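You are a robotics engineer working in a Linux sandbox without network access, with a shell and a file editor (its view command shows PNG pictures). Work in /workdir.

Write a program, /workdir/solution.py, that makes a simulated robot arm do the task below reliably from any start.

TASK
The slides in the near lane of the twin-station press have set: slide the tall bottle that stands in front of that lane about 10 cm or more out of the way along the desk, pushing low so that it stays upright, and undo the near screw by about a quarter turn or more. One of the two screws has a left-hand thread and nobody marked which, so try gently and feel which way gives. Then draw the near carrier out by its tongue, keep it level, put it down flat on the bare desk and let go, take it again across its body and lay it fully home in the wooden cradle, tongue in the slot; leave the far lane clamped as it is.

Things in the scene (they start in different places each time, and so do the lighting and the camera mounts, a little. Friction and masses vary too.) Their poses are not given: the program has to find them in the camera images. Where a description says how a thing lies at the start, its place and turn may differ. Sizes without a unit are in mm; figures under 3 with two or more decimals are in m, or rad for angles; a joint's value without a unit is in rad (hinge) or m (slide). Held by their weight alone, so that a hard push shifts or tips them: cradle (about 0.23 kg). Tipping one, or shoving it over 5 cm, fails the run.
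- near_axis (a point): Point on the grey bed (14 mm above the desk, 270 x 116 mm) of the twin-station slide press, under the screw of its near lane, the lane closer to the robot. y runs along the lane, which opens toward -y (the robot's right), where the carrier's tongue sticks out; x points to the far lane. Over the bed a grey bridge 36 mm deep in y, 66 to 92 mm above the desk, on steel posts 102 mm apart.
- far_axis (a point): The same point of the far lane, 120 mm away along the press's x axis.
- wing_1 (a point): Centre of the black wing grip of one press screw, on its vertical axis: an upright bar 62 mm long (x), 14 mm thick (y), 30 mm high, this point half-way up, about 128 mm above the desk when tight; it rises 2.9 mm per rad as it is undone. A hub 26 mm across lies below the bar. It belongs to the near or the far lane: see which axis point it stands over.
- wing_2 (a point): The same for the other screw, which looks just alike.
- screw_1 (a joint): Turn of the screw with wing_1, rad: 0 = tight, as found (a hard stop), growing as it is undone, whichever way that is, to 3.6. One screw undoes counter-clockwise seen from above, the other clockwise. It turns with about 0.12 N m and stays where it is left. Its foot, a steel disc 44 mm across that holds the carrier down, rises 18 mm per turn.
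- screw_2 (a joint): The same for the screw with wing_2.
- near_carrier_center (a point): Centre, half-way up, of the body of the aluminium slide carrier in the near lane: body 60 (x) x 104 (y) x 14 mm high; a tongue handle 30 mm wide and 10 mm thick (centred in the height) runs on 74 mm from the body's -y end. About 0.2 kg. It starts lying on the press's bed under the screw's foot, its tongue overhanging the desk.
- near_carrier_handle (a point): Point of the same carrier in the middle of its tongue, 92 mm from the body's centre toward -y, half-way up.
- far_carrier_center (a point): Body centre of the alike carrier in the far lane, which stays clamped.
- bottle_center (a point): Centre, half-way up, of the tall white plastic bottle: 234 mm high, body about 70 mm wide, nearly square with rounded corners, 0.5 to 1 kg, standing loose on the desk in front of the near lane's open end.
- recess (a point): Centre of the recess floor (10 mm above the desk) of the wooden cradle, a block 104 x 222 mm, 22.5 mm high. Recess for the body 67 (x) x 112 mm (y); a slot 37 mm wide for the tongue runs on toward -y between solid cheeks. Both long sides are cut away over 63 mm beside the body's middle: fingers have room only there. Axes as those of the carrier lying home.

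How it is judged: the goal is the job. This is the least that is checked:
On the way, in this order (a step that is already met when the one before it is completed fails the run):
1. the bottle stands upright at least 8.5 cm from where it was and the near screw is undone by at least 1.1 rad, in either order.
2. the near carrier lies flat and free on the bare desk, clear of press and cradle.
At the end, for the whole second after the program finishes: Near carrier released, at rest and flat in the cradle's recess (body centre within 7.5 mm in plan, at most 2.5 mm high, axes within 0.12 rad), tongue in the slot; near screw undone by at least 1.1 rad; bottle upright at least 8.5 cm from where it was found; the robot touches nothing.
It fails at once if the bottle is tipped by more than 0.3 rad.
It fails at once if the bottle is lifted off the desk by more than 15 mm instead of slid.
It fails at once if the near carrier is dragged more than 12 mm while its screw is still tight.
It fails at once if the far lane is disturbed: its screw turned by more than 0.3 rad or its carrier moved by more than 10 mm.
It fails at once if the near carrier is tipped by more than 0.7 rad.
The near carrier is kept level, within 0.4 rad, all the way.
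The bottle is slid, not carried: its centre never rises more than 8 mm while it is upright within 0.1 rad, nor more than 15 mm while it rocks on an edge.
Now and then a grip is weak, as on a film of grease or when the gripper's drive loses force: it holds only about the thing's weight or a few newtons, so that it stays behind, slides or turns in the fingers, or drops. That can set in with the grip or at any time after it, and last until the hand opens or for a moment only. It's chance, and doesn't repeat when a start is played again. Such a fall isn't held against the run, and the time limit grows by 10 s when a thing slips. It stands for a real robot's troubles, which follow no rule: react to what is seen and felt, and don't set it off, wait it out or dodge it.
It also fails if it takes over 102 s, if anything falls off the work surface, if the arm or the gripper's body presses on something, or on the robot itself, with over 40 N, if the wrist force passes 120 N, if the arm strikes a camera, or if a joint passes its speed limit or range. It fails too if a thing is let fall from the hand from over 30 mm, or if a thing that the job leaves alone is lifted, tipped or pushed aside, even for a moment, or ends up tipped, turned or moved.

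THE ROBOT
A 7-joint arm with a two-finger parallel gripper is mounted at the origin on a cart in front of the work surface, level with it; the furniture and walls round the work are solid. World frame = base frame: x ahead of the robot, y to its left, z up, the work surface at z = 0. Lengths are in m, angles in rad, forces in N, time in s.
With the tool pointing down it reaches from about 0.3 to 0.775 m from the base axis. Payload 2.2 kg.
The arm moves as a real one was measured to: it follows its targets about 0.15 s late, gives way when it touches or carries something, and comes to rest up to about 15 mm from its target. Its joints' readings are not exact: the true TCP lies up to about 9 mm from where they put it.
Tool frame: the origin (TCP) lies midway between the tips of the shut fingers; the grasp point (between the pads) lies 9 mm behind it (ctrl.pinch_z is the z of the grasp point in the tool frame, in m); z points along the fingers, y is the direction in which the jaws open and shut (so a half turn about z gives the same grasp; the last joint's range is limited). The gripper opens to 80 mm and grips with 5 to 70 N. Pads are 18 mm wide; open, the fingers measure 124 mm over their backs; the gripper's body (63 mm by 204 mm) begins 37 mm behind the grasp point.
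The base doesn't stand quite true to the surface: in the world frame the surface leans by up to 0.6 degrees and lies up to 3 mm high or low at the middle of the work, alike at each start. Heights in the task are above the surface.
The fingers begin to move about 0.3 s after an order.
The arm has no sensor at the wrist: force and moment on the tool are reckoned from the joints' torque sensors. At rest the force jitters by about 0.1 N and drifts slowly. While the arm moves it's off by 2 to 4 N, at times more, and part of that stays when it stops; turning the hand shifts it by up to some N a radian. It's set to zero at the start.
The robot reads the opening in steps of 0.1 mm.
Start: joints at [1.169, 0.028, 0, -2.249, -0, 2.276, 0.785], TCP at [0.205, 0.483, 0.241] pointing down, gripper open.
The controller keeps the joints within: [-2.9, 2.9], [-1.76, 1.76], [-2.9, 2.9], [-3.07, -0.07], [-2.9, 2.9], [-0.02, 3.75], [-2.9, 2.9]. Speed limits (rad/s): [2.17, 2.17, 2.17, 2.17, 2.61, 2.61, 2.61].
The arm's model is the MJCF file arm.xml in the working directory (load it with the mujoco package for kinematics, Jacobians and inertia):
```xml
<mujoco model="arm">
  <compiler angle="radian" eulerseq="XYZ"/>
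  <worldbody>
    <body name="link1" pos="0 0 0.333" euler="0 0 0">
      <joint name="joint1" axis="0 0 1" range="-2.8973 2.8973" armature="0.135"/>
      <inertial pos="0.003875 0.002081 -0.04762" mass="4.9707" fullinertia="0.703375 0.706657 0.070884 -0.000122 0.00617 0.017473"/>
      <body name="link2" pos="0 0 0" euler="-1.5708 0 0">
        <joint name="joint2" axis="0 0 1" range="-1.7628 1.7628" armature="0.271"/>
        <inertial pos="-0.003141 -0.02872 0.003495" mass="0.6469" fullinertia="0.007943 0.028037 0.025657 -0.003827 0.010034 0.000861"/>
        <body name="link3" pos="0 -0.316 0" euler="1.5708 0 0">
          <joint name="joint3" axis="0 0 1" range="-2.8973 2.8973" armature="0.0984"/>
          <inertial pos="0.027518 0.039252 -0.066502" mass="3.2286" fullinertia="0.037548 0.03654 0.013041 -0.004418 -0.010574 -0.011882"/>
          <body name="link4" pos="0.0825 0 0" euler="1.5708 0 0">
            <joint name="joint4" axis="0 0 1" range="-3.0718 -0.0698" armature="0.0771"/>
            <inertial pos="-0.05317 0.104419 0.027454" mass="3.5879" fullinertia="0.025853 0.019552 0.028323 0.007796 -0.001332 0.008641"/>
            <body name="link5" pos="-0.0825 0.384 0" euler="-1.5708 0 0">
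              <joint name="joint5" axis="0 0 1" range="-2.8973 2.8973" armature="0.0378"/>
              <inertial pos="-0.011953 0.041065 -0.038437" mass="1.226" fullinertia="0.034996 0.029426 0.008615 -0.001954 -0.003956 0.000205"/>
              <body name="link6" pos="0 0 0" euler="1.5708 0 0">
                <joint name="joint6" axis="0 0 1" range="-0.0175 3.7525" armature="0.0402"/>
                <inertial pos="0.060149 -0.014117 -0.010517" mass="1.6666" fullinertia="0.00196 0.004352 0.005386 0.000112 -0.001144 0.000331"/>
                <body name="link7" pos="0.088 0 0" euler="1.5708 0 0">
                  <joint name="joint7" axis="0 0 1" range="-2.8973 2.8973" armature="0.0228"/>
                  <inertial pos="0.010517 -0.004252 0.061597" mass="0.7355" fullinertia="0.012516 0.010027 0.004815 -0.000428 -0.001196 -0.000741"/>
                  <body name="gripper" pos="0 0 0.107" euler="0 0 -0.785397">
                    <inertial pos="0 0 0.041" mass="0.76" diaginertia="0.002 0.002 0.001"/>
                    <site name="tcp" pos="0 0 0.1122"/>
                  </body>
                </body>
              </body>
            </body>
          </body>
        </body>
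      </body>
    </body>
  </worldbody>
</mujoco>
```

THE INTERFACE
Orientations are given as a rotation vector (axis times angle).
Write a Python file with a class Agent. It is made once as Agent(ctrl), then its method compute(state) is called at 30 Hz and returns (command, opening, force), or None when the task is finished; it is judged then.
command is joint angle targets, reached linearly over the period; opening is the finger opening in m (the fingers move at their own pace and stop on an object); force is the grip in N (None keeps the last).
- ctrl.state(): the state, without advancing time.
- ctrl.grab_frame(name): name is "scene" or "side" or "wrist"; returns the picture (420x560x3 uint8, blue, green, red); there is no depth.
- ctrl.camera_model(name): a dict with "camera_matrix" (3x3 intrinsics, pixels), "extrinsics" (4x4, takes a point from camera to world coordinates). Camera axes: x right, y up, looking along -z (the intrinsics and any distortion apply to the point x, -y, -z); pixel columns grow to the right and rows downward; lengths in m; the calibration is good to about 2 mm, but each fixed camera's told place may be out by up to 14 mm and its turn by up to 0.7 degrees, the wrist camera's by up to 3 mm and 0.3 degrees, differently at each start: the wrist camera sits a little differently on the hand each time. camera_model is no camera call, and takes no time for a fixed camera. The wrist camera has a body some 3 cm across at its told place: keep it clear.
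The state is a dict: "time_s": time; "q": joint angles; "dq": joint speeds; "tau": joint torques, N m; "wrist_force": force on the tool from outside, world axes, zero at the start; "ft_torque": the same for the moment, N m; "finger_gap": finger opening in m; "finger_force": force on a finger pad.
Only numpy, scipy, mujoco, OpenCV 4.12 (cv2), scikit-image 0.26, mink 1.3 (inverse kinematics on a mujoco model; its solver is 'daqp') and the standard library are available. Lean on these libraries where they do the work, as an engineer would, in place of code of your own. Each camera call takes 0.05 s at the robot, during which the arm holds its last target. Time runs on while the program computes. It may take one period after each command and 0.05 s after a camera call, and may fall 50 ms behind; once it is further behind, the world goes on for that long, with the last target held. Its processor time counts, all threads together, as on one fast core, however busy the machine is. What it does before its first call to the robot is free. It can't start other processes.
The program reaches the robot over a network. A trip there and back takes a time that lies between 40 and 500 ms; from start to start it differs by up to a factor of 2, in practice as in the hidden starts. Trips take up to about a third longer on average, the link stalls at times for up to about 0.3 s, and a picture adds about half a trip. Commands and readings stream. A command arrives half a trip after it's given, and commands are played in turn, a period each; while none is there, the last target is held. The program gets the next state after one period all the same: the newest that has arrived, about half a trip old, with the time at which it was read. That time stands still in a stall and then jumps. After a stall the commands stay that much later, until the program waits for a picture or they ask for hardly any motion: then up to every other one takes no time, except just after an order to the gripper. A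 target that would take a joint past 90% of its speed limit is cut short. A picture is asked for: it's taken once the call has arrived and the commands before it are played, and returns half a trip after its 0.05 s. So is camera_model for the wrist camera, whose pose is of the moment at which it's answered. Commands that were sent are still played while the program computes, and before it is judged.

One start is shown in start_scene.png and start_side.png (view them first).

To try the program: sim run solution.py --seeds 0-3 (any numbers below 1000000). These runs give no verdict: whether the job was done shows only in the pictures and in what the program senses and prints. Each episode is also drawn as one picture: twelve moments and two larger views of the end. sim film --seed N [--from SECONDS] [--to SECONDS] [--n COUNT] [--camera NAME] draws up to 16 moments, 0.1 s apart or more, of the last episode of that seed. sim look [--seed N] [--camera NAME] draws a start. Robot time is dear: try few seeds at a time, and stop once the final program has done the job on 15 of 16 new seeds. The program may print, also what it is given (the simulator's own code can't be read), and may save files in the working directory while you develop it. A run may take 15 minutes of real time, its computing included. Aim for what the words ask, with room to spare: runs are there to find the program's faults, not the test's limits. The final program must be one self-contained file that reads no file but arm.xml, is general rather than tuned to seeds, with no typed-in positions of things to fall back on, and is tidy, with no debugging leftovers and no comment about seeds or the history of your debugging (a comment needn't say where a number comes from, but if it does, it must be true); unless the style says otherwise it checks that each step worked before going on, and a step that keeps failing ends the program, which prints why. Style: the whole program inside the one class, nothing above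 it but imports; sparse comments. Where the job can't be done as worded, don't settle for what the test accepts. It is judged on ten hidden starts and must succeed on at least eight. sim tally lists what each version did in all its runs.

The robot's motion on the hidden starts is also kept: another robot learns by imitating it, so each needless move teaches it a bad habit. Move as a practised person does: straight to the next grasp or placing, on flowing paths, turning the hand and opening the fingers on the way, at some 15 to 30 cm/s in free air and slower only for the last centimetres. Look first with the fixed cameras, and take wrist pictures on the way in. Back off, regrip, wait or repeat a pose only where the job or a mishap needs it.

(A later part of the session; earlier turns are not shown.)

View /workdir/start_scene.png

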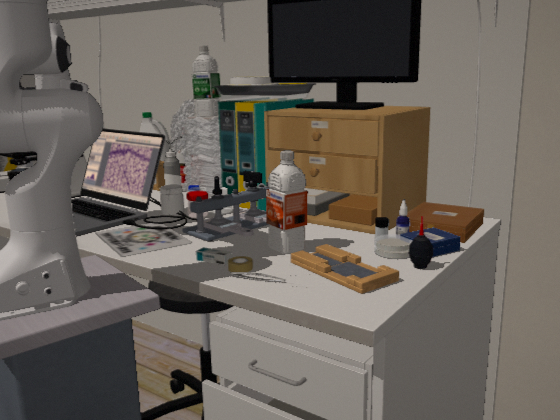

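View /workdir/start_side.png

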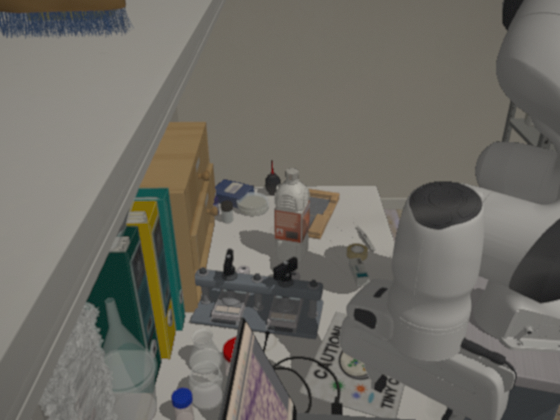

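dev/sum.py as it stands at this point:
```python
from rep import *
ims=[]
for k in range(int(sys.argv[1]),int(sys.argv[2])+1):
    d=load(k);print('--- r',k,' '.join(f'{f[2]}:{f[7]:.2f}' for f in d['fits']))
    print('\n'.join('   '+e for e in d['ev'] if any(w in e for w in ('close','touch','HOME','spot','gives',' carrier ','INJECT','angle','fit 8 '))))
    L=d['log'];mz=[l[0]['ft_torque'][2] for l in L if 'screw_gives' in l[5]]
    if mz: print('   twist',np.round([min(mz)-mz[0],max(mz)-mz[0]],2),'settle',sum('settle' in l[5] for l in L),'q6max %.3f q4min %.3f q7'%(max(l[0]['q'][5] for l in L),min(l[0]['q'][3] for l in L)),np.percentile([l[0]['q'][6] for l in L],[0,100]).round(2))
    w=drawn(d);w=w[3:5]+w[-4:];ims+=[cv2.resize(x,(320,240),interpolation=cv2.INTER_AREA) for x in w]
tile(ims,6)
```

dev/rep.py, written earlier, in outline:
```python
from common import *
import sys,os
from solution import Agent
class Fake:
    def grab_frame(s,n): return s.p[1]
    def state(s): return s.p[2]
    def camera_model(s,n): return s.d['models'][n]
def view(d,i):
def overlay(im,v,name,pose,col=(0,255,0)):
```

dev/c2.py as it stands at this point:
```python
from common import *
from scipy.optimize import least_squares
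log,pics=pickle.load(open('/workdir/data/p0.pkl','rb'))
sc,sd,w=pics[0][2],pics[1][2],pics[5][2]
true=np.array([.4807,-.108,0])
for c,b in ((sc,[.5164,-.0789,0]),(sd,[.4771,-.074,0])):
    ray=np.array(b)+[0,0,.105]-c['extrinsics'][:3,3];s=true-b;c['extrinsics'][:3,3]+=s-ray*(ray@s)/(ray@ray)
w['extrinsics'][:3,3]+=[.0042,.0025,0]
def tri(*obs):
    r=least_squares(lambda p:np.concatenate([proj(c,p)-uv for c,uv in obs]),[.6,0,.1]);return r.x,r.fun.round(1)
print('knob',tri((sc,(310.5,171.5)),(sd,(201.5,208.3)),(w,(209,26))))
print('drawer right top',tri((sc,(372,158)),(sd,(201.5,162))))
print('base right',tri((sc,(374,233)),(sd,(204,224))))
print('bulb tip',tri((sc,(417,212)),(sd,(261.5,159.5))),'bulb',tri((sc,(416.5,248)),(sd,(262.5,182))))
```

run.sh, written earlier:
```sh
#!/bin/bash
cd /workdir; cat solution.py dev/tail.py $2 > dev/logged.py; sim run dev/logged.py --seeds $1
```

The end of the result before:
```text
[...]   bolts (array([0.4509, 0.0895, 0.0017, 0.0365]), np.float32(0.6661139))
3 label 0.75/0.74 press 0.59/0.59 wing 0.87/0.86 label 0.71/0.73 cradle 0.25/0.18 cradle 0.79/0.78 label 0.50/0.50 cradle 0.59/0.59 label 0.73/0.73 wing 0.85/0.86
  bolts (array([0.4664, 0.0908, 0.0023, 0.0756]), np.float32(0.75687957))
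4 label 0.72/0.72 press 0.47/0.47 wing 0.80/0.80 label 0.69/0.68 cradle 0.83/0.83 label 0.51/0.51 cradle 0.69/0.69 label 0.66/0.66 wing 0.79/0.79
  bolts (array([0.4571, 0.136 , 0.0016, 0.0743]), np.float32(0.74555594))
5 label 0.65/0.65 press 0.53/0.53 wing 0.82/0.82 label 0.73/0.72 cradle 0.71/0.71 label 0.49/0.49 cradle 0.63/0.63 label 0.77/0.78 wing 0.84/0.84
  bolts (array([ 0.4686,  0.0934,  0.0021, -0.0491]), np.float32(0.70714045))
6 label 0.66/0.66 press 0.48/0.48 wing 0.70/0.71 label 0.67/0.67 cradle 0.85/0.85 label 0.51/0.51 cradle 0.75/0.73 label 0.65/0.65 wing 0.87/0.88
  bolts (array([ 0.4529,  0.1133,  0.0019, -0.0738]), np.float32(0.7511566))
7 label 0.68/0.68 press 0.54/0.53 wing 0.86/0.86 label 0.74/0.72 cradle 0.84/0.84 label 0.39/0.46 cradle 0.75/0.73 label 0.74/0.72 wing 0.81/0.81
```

```bash
cd /workdir; dev/run.sh 10-13; python dev/sum.py 8 11
```

View /workdir/pics/a.png

```text
seed 10: ran (36.93 s, 0.44 s of it while the program computed)
  peaks (forces smoothed over 0.04 s; joint_speed as a share of its limit): {'wrist_N': 9.16, 'joint_speed': 0.75}
  printed:
    saved r 8
seed 11: ran (38.12 s, 0.45 s of it while the program computed)
  peaks (forces smoothed over 0.04 s; joint_speed as a share of its limit): {'wrist_N': 12.07, 'joint_speed': 0.75}
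  printed:
    saved r 10
seed 12: ran (35.66 s, 0.47 s of it while the program computed)
  peaks (forces smoothed over 0.04 s; joint_speed as a share of its limit): {'wrist_N': 9.85, 'joint_speed': 0.75}
  printed:
    saved r 9
seed 13: ran (37.72 s, 0.47 s of it while the program computed)
  peaks (forces smoothed over 0.04 s; joint_speed as a share of its limit): {'wrist_N': 13.82, 'joint_speed': 0.75}
  printed:
    saved r 11
seed 10 drawn, picture: /workdir/pics/film_25_10.png
seed 11 drawn, picture: /workdir/pics/film_25_11.png
seed 12 drawn, picture: /workdir/pics/film_25_12.png
seed 13 drawn, picture: /workdir/pics/film_25_13.png
4 run
--- r 8 label:0.66 press:0.46 wing:0.71 label:0.68 cradle:0.85 pads:0.59 label:0.45 cradle:0.73 label:0.73 bolts:0.71 wing:0.89 hole:0.73 hole:0.95 carrier:0.41 cradle:0.71 hole:0.86 cradle:0.69
   0.4 angle [-0.06, 0.12]
   4.5 angle [-0.1, 0.12]
   13.1 close 0.014 True 0.0138 err [0.0001, 0.001, 0.0001, -0.0018, 0.0]
   13.6 gives 1 False -0.3092
   14.7 gives -1 True 0.1473
   19.3 spot [-0.0132, -0.148, 0.0] bottle [0.1618, -0.2181, -0.0017] [0.619, -0.133, 0.0, -0.0958] cradle end -0.2998
   21.3 close 0.03 True 0.0294 err [-0.0007, 0.0003, -0.0001, -0.0075, 0.0]
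   23.7 touch - expected 0.0006
   27.4 close 0.06 True 0.0596 err [-0.0017, -0.0004, -0.0001, 0.0012, 0.0]
   31.0 fit 8 carrier [0.4754, -0.3026, 0.0513, 3.0727] d [0.0005, -0.0018, 0.0021, 0.0] q 0.41 cpu 0.04
   31.0 fit 8 cradle [0.4665, -0.3491, 0.005, 3.0681] d [-0.0031, 0.0032, 0.0033, -0.003] q 0.71 cpu 0.05
   33.4 touch - expected 0.0042
   35.5 HOME True [[-0.0029, 0.0005, -0.0009], [-0.003, 0.0005, -0.0009]]
   twist [-0.51  0.27] settle 23 q6max 3.648 q4min -2.988 q7 [-2.54  2.43]
--- r 9 label:0.67 press:0.57 wing:0.87 label:0.71 cradle:0.82 pads:0.58 label:0.50 cradle:0.73 label:0.76 bolts:0.72 wing:0.83 hole:0.75 hole:0.95 carrier:0.53 cradle:0.70 hole:0.88 cradle:0.67
   0.3 angle [-0.26, 0.1209]
   4.1 angle [-0.26, 0.1209]
   11.9 close 0.014 True 0.0138 err [-0.0001, -0.0, 0.0003, 0.005, 0.0]
   12.3 gives 1 False -0.322
   13.6 gives -1 True -0.1115
   18.3 spot [-0.021, -0.154, 0.0] bottle [0.154, -0.2211, -0.0025] [0.5985, -0.0875, 0.0, -0.2182] cradle end -0.3634
   20.2 close 0.03 True 0.0294 err [-0.0005, 0.0003, -0.0002, -0.0077, 0.0]
   22.7 touch - expected -0.0001
   26.2 close 0.06 True 0.0595 err [-0.0007, -0.0006, 0.0009, 0.0007, 0.0]
   29.8 fit 8 carrier [0.5016, -0.3204, 0.0515, 3.1016] d [-0.0008, -0.0016, 0.0013, 0.0] q 0.53 cpu 0.04
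   29.8 fit 8 cradle [0.4945, -0.3648, 0.0056, 3.0999] d [-0.0044, 0.0048, 0.003, 0.0011] q 0.7 cpu 0.05
   32.1 touch - expected 0.0051
   34.2 HOME True [[-0.0011, 0.0015, 0.0036], [-0.001, 0.0015, 0.0036]]
   twist [-0.35  0.04] settle 20 q6max 3.649 q4min -2.977 q7 [-2.24  2.53]
--- r 10 label:0.68 press:0.54 wing:0.86 label:0.73 cradle:0.84 pads:0.59 label:0.49 cradle:0.76 label:0.75 bolts:0.74 wing:0.83 hole:0.72 hole:0.93 carrier:0.46 cradle:0.69 hole:0.85 cradle:0.66
   0.3 angle [-0.26, 0.133]
   4.5 angle [-0.26, 0.133]
   12.8 close 0.014 True 0.0138 err [-0.0009, 0.0004, 0.0002, 0.0063, 0.0]
   14.1 gives 1 True -0.1044
   20.9 spot [-0.028, -0.154, 0.0] bottle [0.147, -0.2413, -0.0022] [0.582, -0.1379, 0.0, -0.2813] cradle end -0.36
   22.9 close 0.03 True 0.0294 err [0.0001, 0.0003, 0.0003, -0.0057, 0.0]
   25.4 touch - expected -0.0002
   28.9 close 0.06 True 0.0595 err [-0.0007, -0.0006, 0.0007, 0.0005, 0.0]
   32.7 fit 8 carrier [0.4627, -0.3536, 0.048, 3.3402] d [0.0003, -0.0019, -0.0018, 0.0] q 0.46 cpu 0.04
   32.7 fit 8 cradle [0.4678, -0.3977, 0.0057, 3.3354] d [-0.0028, 0.0041, 0.0035, -0.0005] q 0.69 cpu 0.05
   34.8 touch - expected 0.0014
   36.7 HOME True [[-0.0011, 0.0009, -0.0011], [-0.0015, 0.0008, -0.0011]]
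   twist [-0.18  0.01] settle 10 q6max 3.650 q4min -2.993 q7 [-2.32  2.49]
--- r 11 label:0.75 press:0.47 wing:0.89 label:0.74 cradle:0.82 pads:0.57 label:0.51 cradle:0.64 label:0.74 bolts:0.68 wing:0.85 hole:0.73 hole:0.95 carrier:0.61 cradle:0.71 hole:0.86 cradle:0.69
   0.4 angle [0.14, 0.1214]
   4.4 angle [-0.02, 0.12]
   12.5 close 0.014 True 0.0138 err [-0.0004, 0.0009, -0.0001, -0.0053, 0.0]
   12.8 gives 1 False -0.3036
   14.2 gives -1 True 0.172
   19.2 spot [-0.0226, -0.145, 0.0] bottle [0.1524, -0.2066, -0.0018] [0.6128, -0.0776, 0.0, -0.0493] cradle end -0.2733
   21.2 close 0.03 True 0.0294 err [-0.0004, 0.0003, 0.0001, -0.0072, 0.0]
   24.0 touch - expected -0.0001
   28.2 close 0.06 True 0.0595 err [-0.0015, -0.0005, 0.0004, 0.0022, 0.0]
   31.9 fit 8 carrier [0.4939, -0.246, 0.0493, 3.3922] d [0.0007, -0.0025, -0.0002, 0.0] q 0.61 cpu 0.05
   31.9 fit 8 cradle [0.5025, -0.2918, 0.0049, 3.3839] d [-0.0016, 0.0018, 0.003, -0.0049] q 0.71 cpu 0.05
   34.3 touch - expected 0.0022
   36.2 HOME True [[-0.0016, 0.0006, -0.0004], [-0.0017, 0.0006, -0.0004]]
   twist [-0.56  0.11] settle 19 q6max 3.648 q4min -2.982 q7 [-2.73  2.5 ]
```

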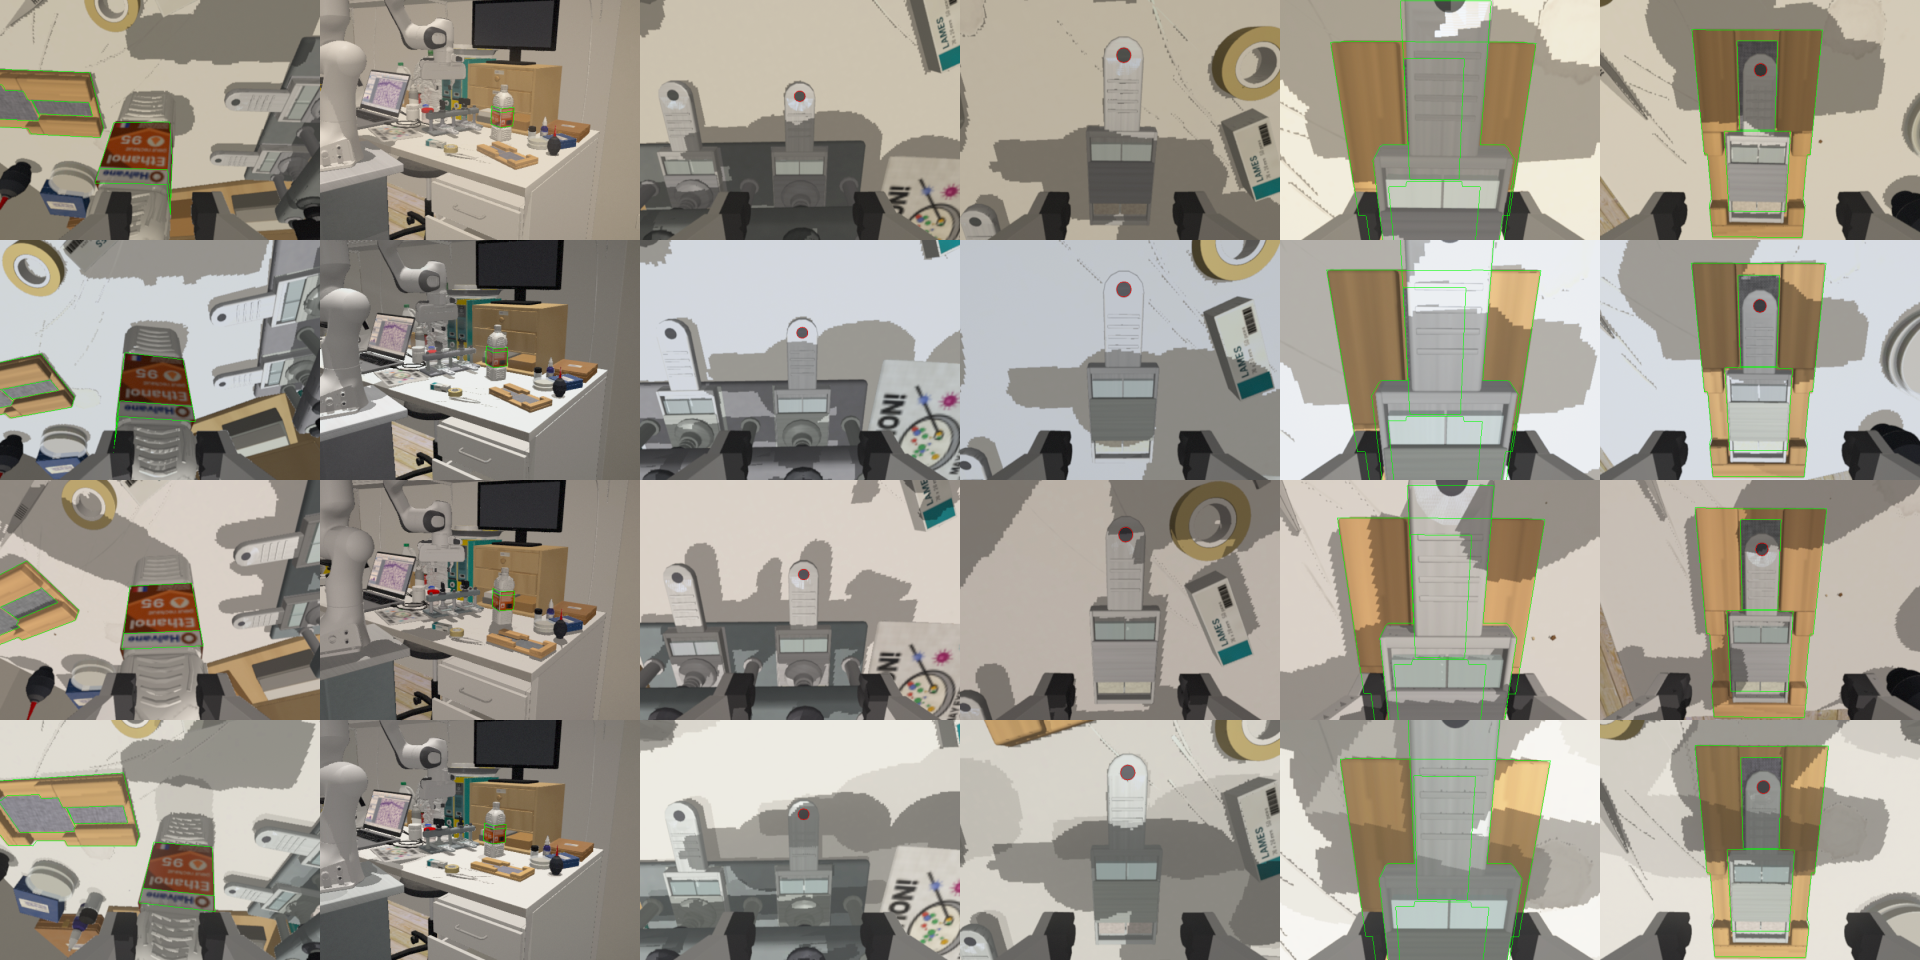

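```bash
cd /workdir; cat > dev/c2.py <<'E'
from rep import *
from scipy.spatial.transform import Rotation as R
base=A.shapes['carrier'];ims=[]
for k in (3,4,5,8,9,10,11):
    d=load(k);v=view(d,8);c=A.under_hand(.015,A.hand()[2]-.003);o=[]
    for p in np.arange(-.04,.101,.02):
        A.shapes['carrier']=('wood',[(R.from_euler('x',p).apply(x-[0,-.015,.007])+[0,-.015,.007],s) for x,s in base[1]])
        f,q=A.fit(v,'carrier',[c],.01,free_height=True,free_yaw=False,size=400);o.append((round(float(q),2),round(p,2),(A.local(c,f[:3])*1000).round(1).tolist()))
    print(k,max(o),[x[0] for x in o],'toolz',A.tool()[:3,2],(d['mount'][:3,3]*1000).round(1),[e for e in d['ev'] if 'release' in e][2][45:])
    ims.append((255*(d['pics'][8][1]/255.)**.7).astype('u1'))
tile(ims[3:],2)
E
python dev/c2.py; cp pics/a.png pics/b.png; python dev/rep.py 8 31 34 3 | tail -32
```

View /workdir/pics/b.png

```text
3 (0.66, np.float64(0.02), [0.3, -1.0, 2.0]) [0.57, 0.63, 0.66, 0.66, 0.64, 0.59, 0.54, 0.49] toolz [-0.0016  0.0016 -1.    ] [ 81.4  -3.6 -90.8] , 0.0] err [0.0009, -0.0027, 0.0098, 0.0013, 0.0] 0.0596
4 (0.66, np.float64(0.0), [0.1, 2.1, -2.6]) [0.63, 0.66, 0.66, 0.64, 0.6, 0.56, 0.51, 0.47] toolz [ 0.0009  0.0004 -1.    ] [ 81.7  -4.6 -91.4] .0] err [0.0008, -0.0005, 0.0057, -0.0003, 0.0] 0.0594
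5 (0.49, np.float64(0.0), [-0.4, 3.2, -9.0]) [0.46, 0.48, 0.49, 0.46, 0.47, 0.46, 0.44, 0.42] toolz [ 0.0001 -0.0004 -1.    ] [ 82.3  -2.1 -91.3]  0.0] err [-0.0002, 0.0003, 0.0063, -0.001, 0.0] 0.0588
8 (0.42, np.float64(0.02), [-0.6, 1.5, 3.0]) [0.41, 0.4, 0.41, 0.42, 0.39, 0.36, 0.32, 0.31] toolz [ 0.0015  0.0001 -1.    ] [ 83.7  -1.4 -93.4] , 0.0] err [0.0005, 0.0001, 0.008, -0.003, 0.0] 0.0596
9 (0.57, np.float64(-0.04), [0.6, 2.4, -1.7]) [0.57, 0.55, 0.53, 0.51, 0.46, 0.43, 0.39, 0.37] toolz [ 0.0014 -0.0005 -1.    ] [ 80.3  -3.2 -90.6] , 0.0] err [0.0007, -0.0003, 0.0112, -0.0016, 0.0] 0.0595
10 (0.53, np.float64(0.02), [0.1, 2.4, -0.4]) [0.48, 0.5, 0.46, 0.53, 0.51, 0.48, 0.44, 0.41] toolz [ 0.0004  0.0001 -1.    ] [ 84.4  -4.1 -93.2] , 0.0] err [0.0009, -0.0004, 0.0089, 0.0006, 0.0] 0.0595
11 (0.61, np.float64(0.0), [-0.0, 2.6, -0.2]) [0.57, 0.61, 0.61, 0.6, 0.57, 0.54, 0.51, 0.48] toolz [ 0.001  -0.0001 -1.    ] [ 82.   -4.8 -90.9] , 0.0] err [0.0008, -0.0006, 0.009, -0.0017, 0.0] 0.0595
35.5 fit 9 hole [0.4674, -0.3508, 0.015, 3.0651] d [0.0003, -0.0035, 0.0, 0.0] q 0.86 cpu 0.0
35.5 fit 9 cradle [0.4644, -0.3501, 0.0059, 3.0643] d [-0.002, -0.0009, 0.0009, -0.0038] q 0.69 cpu 0.06
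35.5 HOME True [[-0.0029, 0.0005, -0.0009], [-0.003, 0.0005, -0.0009]]
31.12 le_carrier/lay_in/move [ 0.476 -0.286  0.052  1.502] e [2.  3.4 1.  1.8] F [-1.9 -0.1 -1.3] t7 -0.72 gap 59.6 ff 60
31.24 le_carrier/lay_in/move [ 0.476 -0.286  0.052  1.502] e [ 3.1 11.1  3.2  2.2] F [-1.9 -0.1 -1.3] t7 -0.67 gap 59.6 ff 60
31.34 le_carrier/lay_in/move [ 0.476 -0.286  0.052  1.502] e [ 4.7 22.2  6.4  2.9] F [-1.7  0.1 -1.3] t7 -0.69 gap 59.6 ff 60
31.44 le_carrier/lay_in/move [ 0.475 -0.288  0.052  1.501] e [ 5.4 31.9  9.   3.1] F [-1.2  0.7 -1.2] t7 -0.80 gap 59.6 ff 60
31.54 le_carrier/lay_in/move [ 0.473 -0.295  0.049  1.502] e [ 4.5 33.6  9.2  4.3] F [-2.4  0.1 -1.8] t7 -0.91 gap 59.6 ff 60
31.64 le_carrier/lay_in/move [ 0.47  -0.306  0.045  1.501] e [ 2.6 26.1  6.4  4. ] F [-1.7  0.8 -1.6] t7 -0.60 gap 59.6 ff 60
31.73 _carrier/lay_in/settle [ 0.469 -0.317  0.042  1.501] e [ 1.3 15.7  3.1  3.3] F [-1.4 -0.2 -1.9] t7 -0.61 gap 59.6 ff 60
31.84 _carrier/lay_in/settle [ 0.469 -0.326  0.04   1.5  ] e [0.9 6.2 0.5 2.4] F [ 0.1 -0.8 -2. ] t7 -0.42 gap 59.6 ff 60
31.89 _carrier/lay_in/settle [ 0.469 -0.329  0.039  1.499] e [1.4 3.6 0.1 1.9] F [ 0.3 -1.1 -1.8] t7 -0.42 gap 59.6 ff 60
32.04 _carrier/lay_in/settle [ 0.47  -0.331  0.04   1.499] e [2.7 1.6 0.6 1.4] F [ 1.1 -0.6 -2.4] t7 -0.38 gap 59.6 ff 60
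32.13 _carrier/lay_in/settle [ 0.47  -0.331  0.04   1.498] e [2.7 1.4 0.7 1.2] F [ 0.9 -0.3 -2.3] t7 -0.29 gap 59.6 ff 60
32.24 _carrier/lay_in/settle [ 0.47  -0.331  0.04   1.498] e [2.4 1.  0.7 0.3] F [ 0.9 -0.6 -2.6] t7 -0.29 gap 59.6 ff 60
32.34 _carrier/lay_in/settle [ 0.47  -0.332  0.04   1.496] e [ 1.9  0.4  0.7 -1. ] F [ 0.4 -0.7 -2.5] t7 -0.37 gap 59.6 ff 60
32.44 r/lay_in/set_down/move [ 0.469 -0.332  0.04   1.495] e [ 1.7 -0.   0.9 -1.8] F [-0.  -0.8 -2.5] t7 -0.44 gap 59.6 ff 60
32.54 r/lay_in/set_down/move [ 0.469 -0.333  0.04   1.495] e [ 1.6 -0.1  3.5 -2.2] F [-0.  -0.8 -2.4] t7 -0.43 gap 59.6 ff 60
32.64 r/lay_in/set_down/move [ 0.469 -0.333  0.04   1.495] e [ 1.5 -0.2  8.2 -2.3] F [-0.  -0.7 -2.4] t7 -0.39 gap 59.6 ff 60
32.68 r/lay_in/set_down/move [ 0.469 -0.333  0.04   1.495] e [ 1.5 -0.2 13.5 -2.3] F [-0.1 -0.7 -2.4] t7 -0.43 gap 59.6 ff 60
32.83 r/lay_in/set_down/move [ 0.469 -0.332  0.038  1.495] e [ 1.   0.1 17.3 -2.4] F [ 0.1 -1.  -1.1] t7 -0.41 gap 59.6 ff 60
32.94 r/lay_in/set_down/move [ 0.467 -0.331  0.034  1.495] e [-1.   1.3 15.9 -2.7] F [-0.9 -1.  -1.1] t7 -0.56 gap 59.6 ff 60
33.02 r/lay_in/set_down/move [ 0.466 -0.331  0.03   1.495] e [-1.5  1.7 13.5 -2.7] F [-0.9 -1.1 -1.3] t7 -0.61 gap 59.6 ff 60
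33.13 r/lay_in/set_down/move [ 0.466 -0.331  0.025  1.494] e [-1.3  1.4 10.4 -2.9] F [-1.4 -1.5 -1.9] t7 -0.72 gap 59.6 ff 60
33.24 r/lay_in/set_down/move [ 0.467 -0.331  0.02   1.494] e [-1.   1.2  8.1 -2.9] F [-3.1 -0.4  1.1] t7 -0.79 gap 59.6 ff 60
33.34 /lay_in/set_down/pause [ 0.468 -0.332  0.02   1.494] e [ 0.4  0.1  7.9 -3. ] F [-3.  -0.7  1.6] t7 -0.85 gap 59.6 ff 60
33.44 e_carrier/release/move [ 0.468 -0.332  0.02   1.494] e [ 0.3  0.   4.6 -1.8] F [-2.6 -0.6  2. ] t7 -0.89 gap 59.6 ff 60
33.53 e_carrier/release/move [ 0.468 -0.332  0.019  1.494] e [ 0.2 -0.1 -0.3 -0.2] F [-3.  -0.3  3.9] t7 -0.81 gap 59.6 ff 60
33.64 cradle_carrier/release [ 0.468 -0.333  0.019  1.494] e [ 0.3 -0.2 -0.7 -0.1] F [-3.2 -0.2  5.2] t7 -0.80 gap 59.6 ff 60
33.74 cradle_carrier/release [ 0.468 -0.333  0.019  1.494] e [ 0.3 -0.2 -0.7 -0.1] F [-3.5 -0.1  5.2] t7 -0.76 gap 59.6 ff 60
33.83 cradle_carrier/release [ 0.469 -0.333  0.02   1.494] e [ 0.5 -0.4 -0.5 -0.1] F [-2.9 -0.8  1.8] t7 -0.55 gap 59.6 ff 60
33.94 cradle_carrier/release [ 0.469 -0.333  0.02   1.494] e [ 0.3 -0.2 -0.1 -0. ] F [-1.7 -1.3  0.5] t7 -0.33 gap 60.8 ff 0
```

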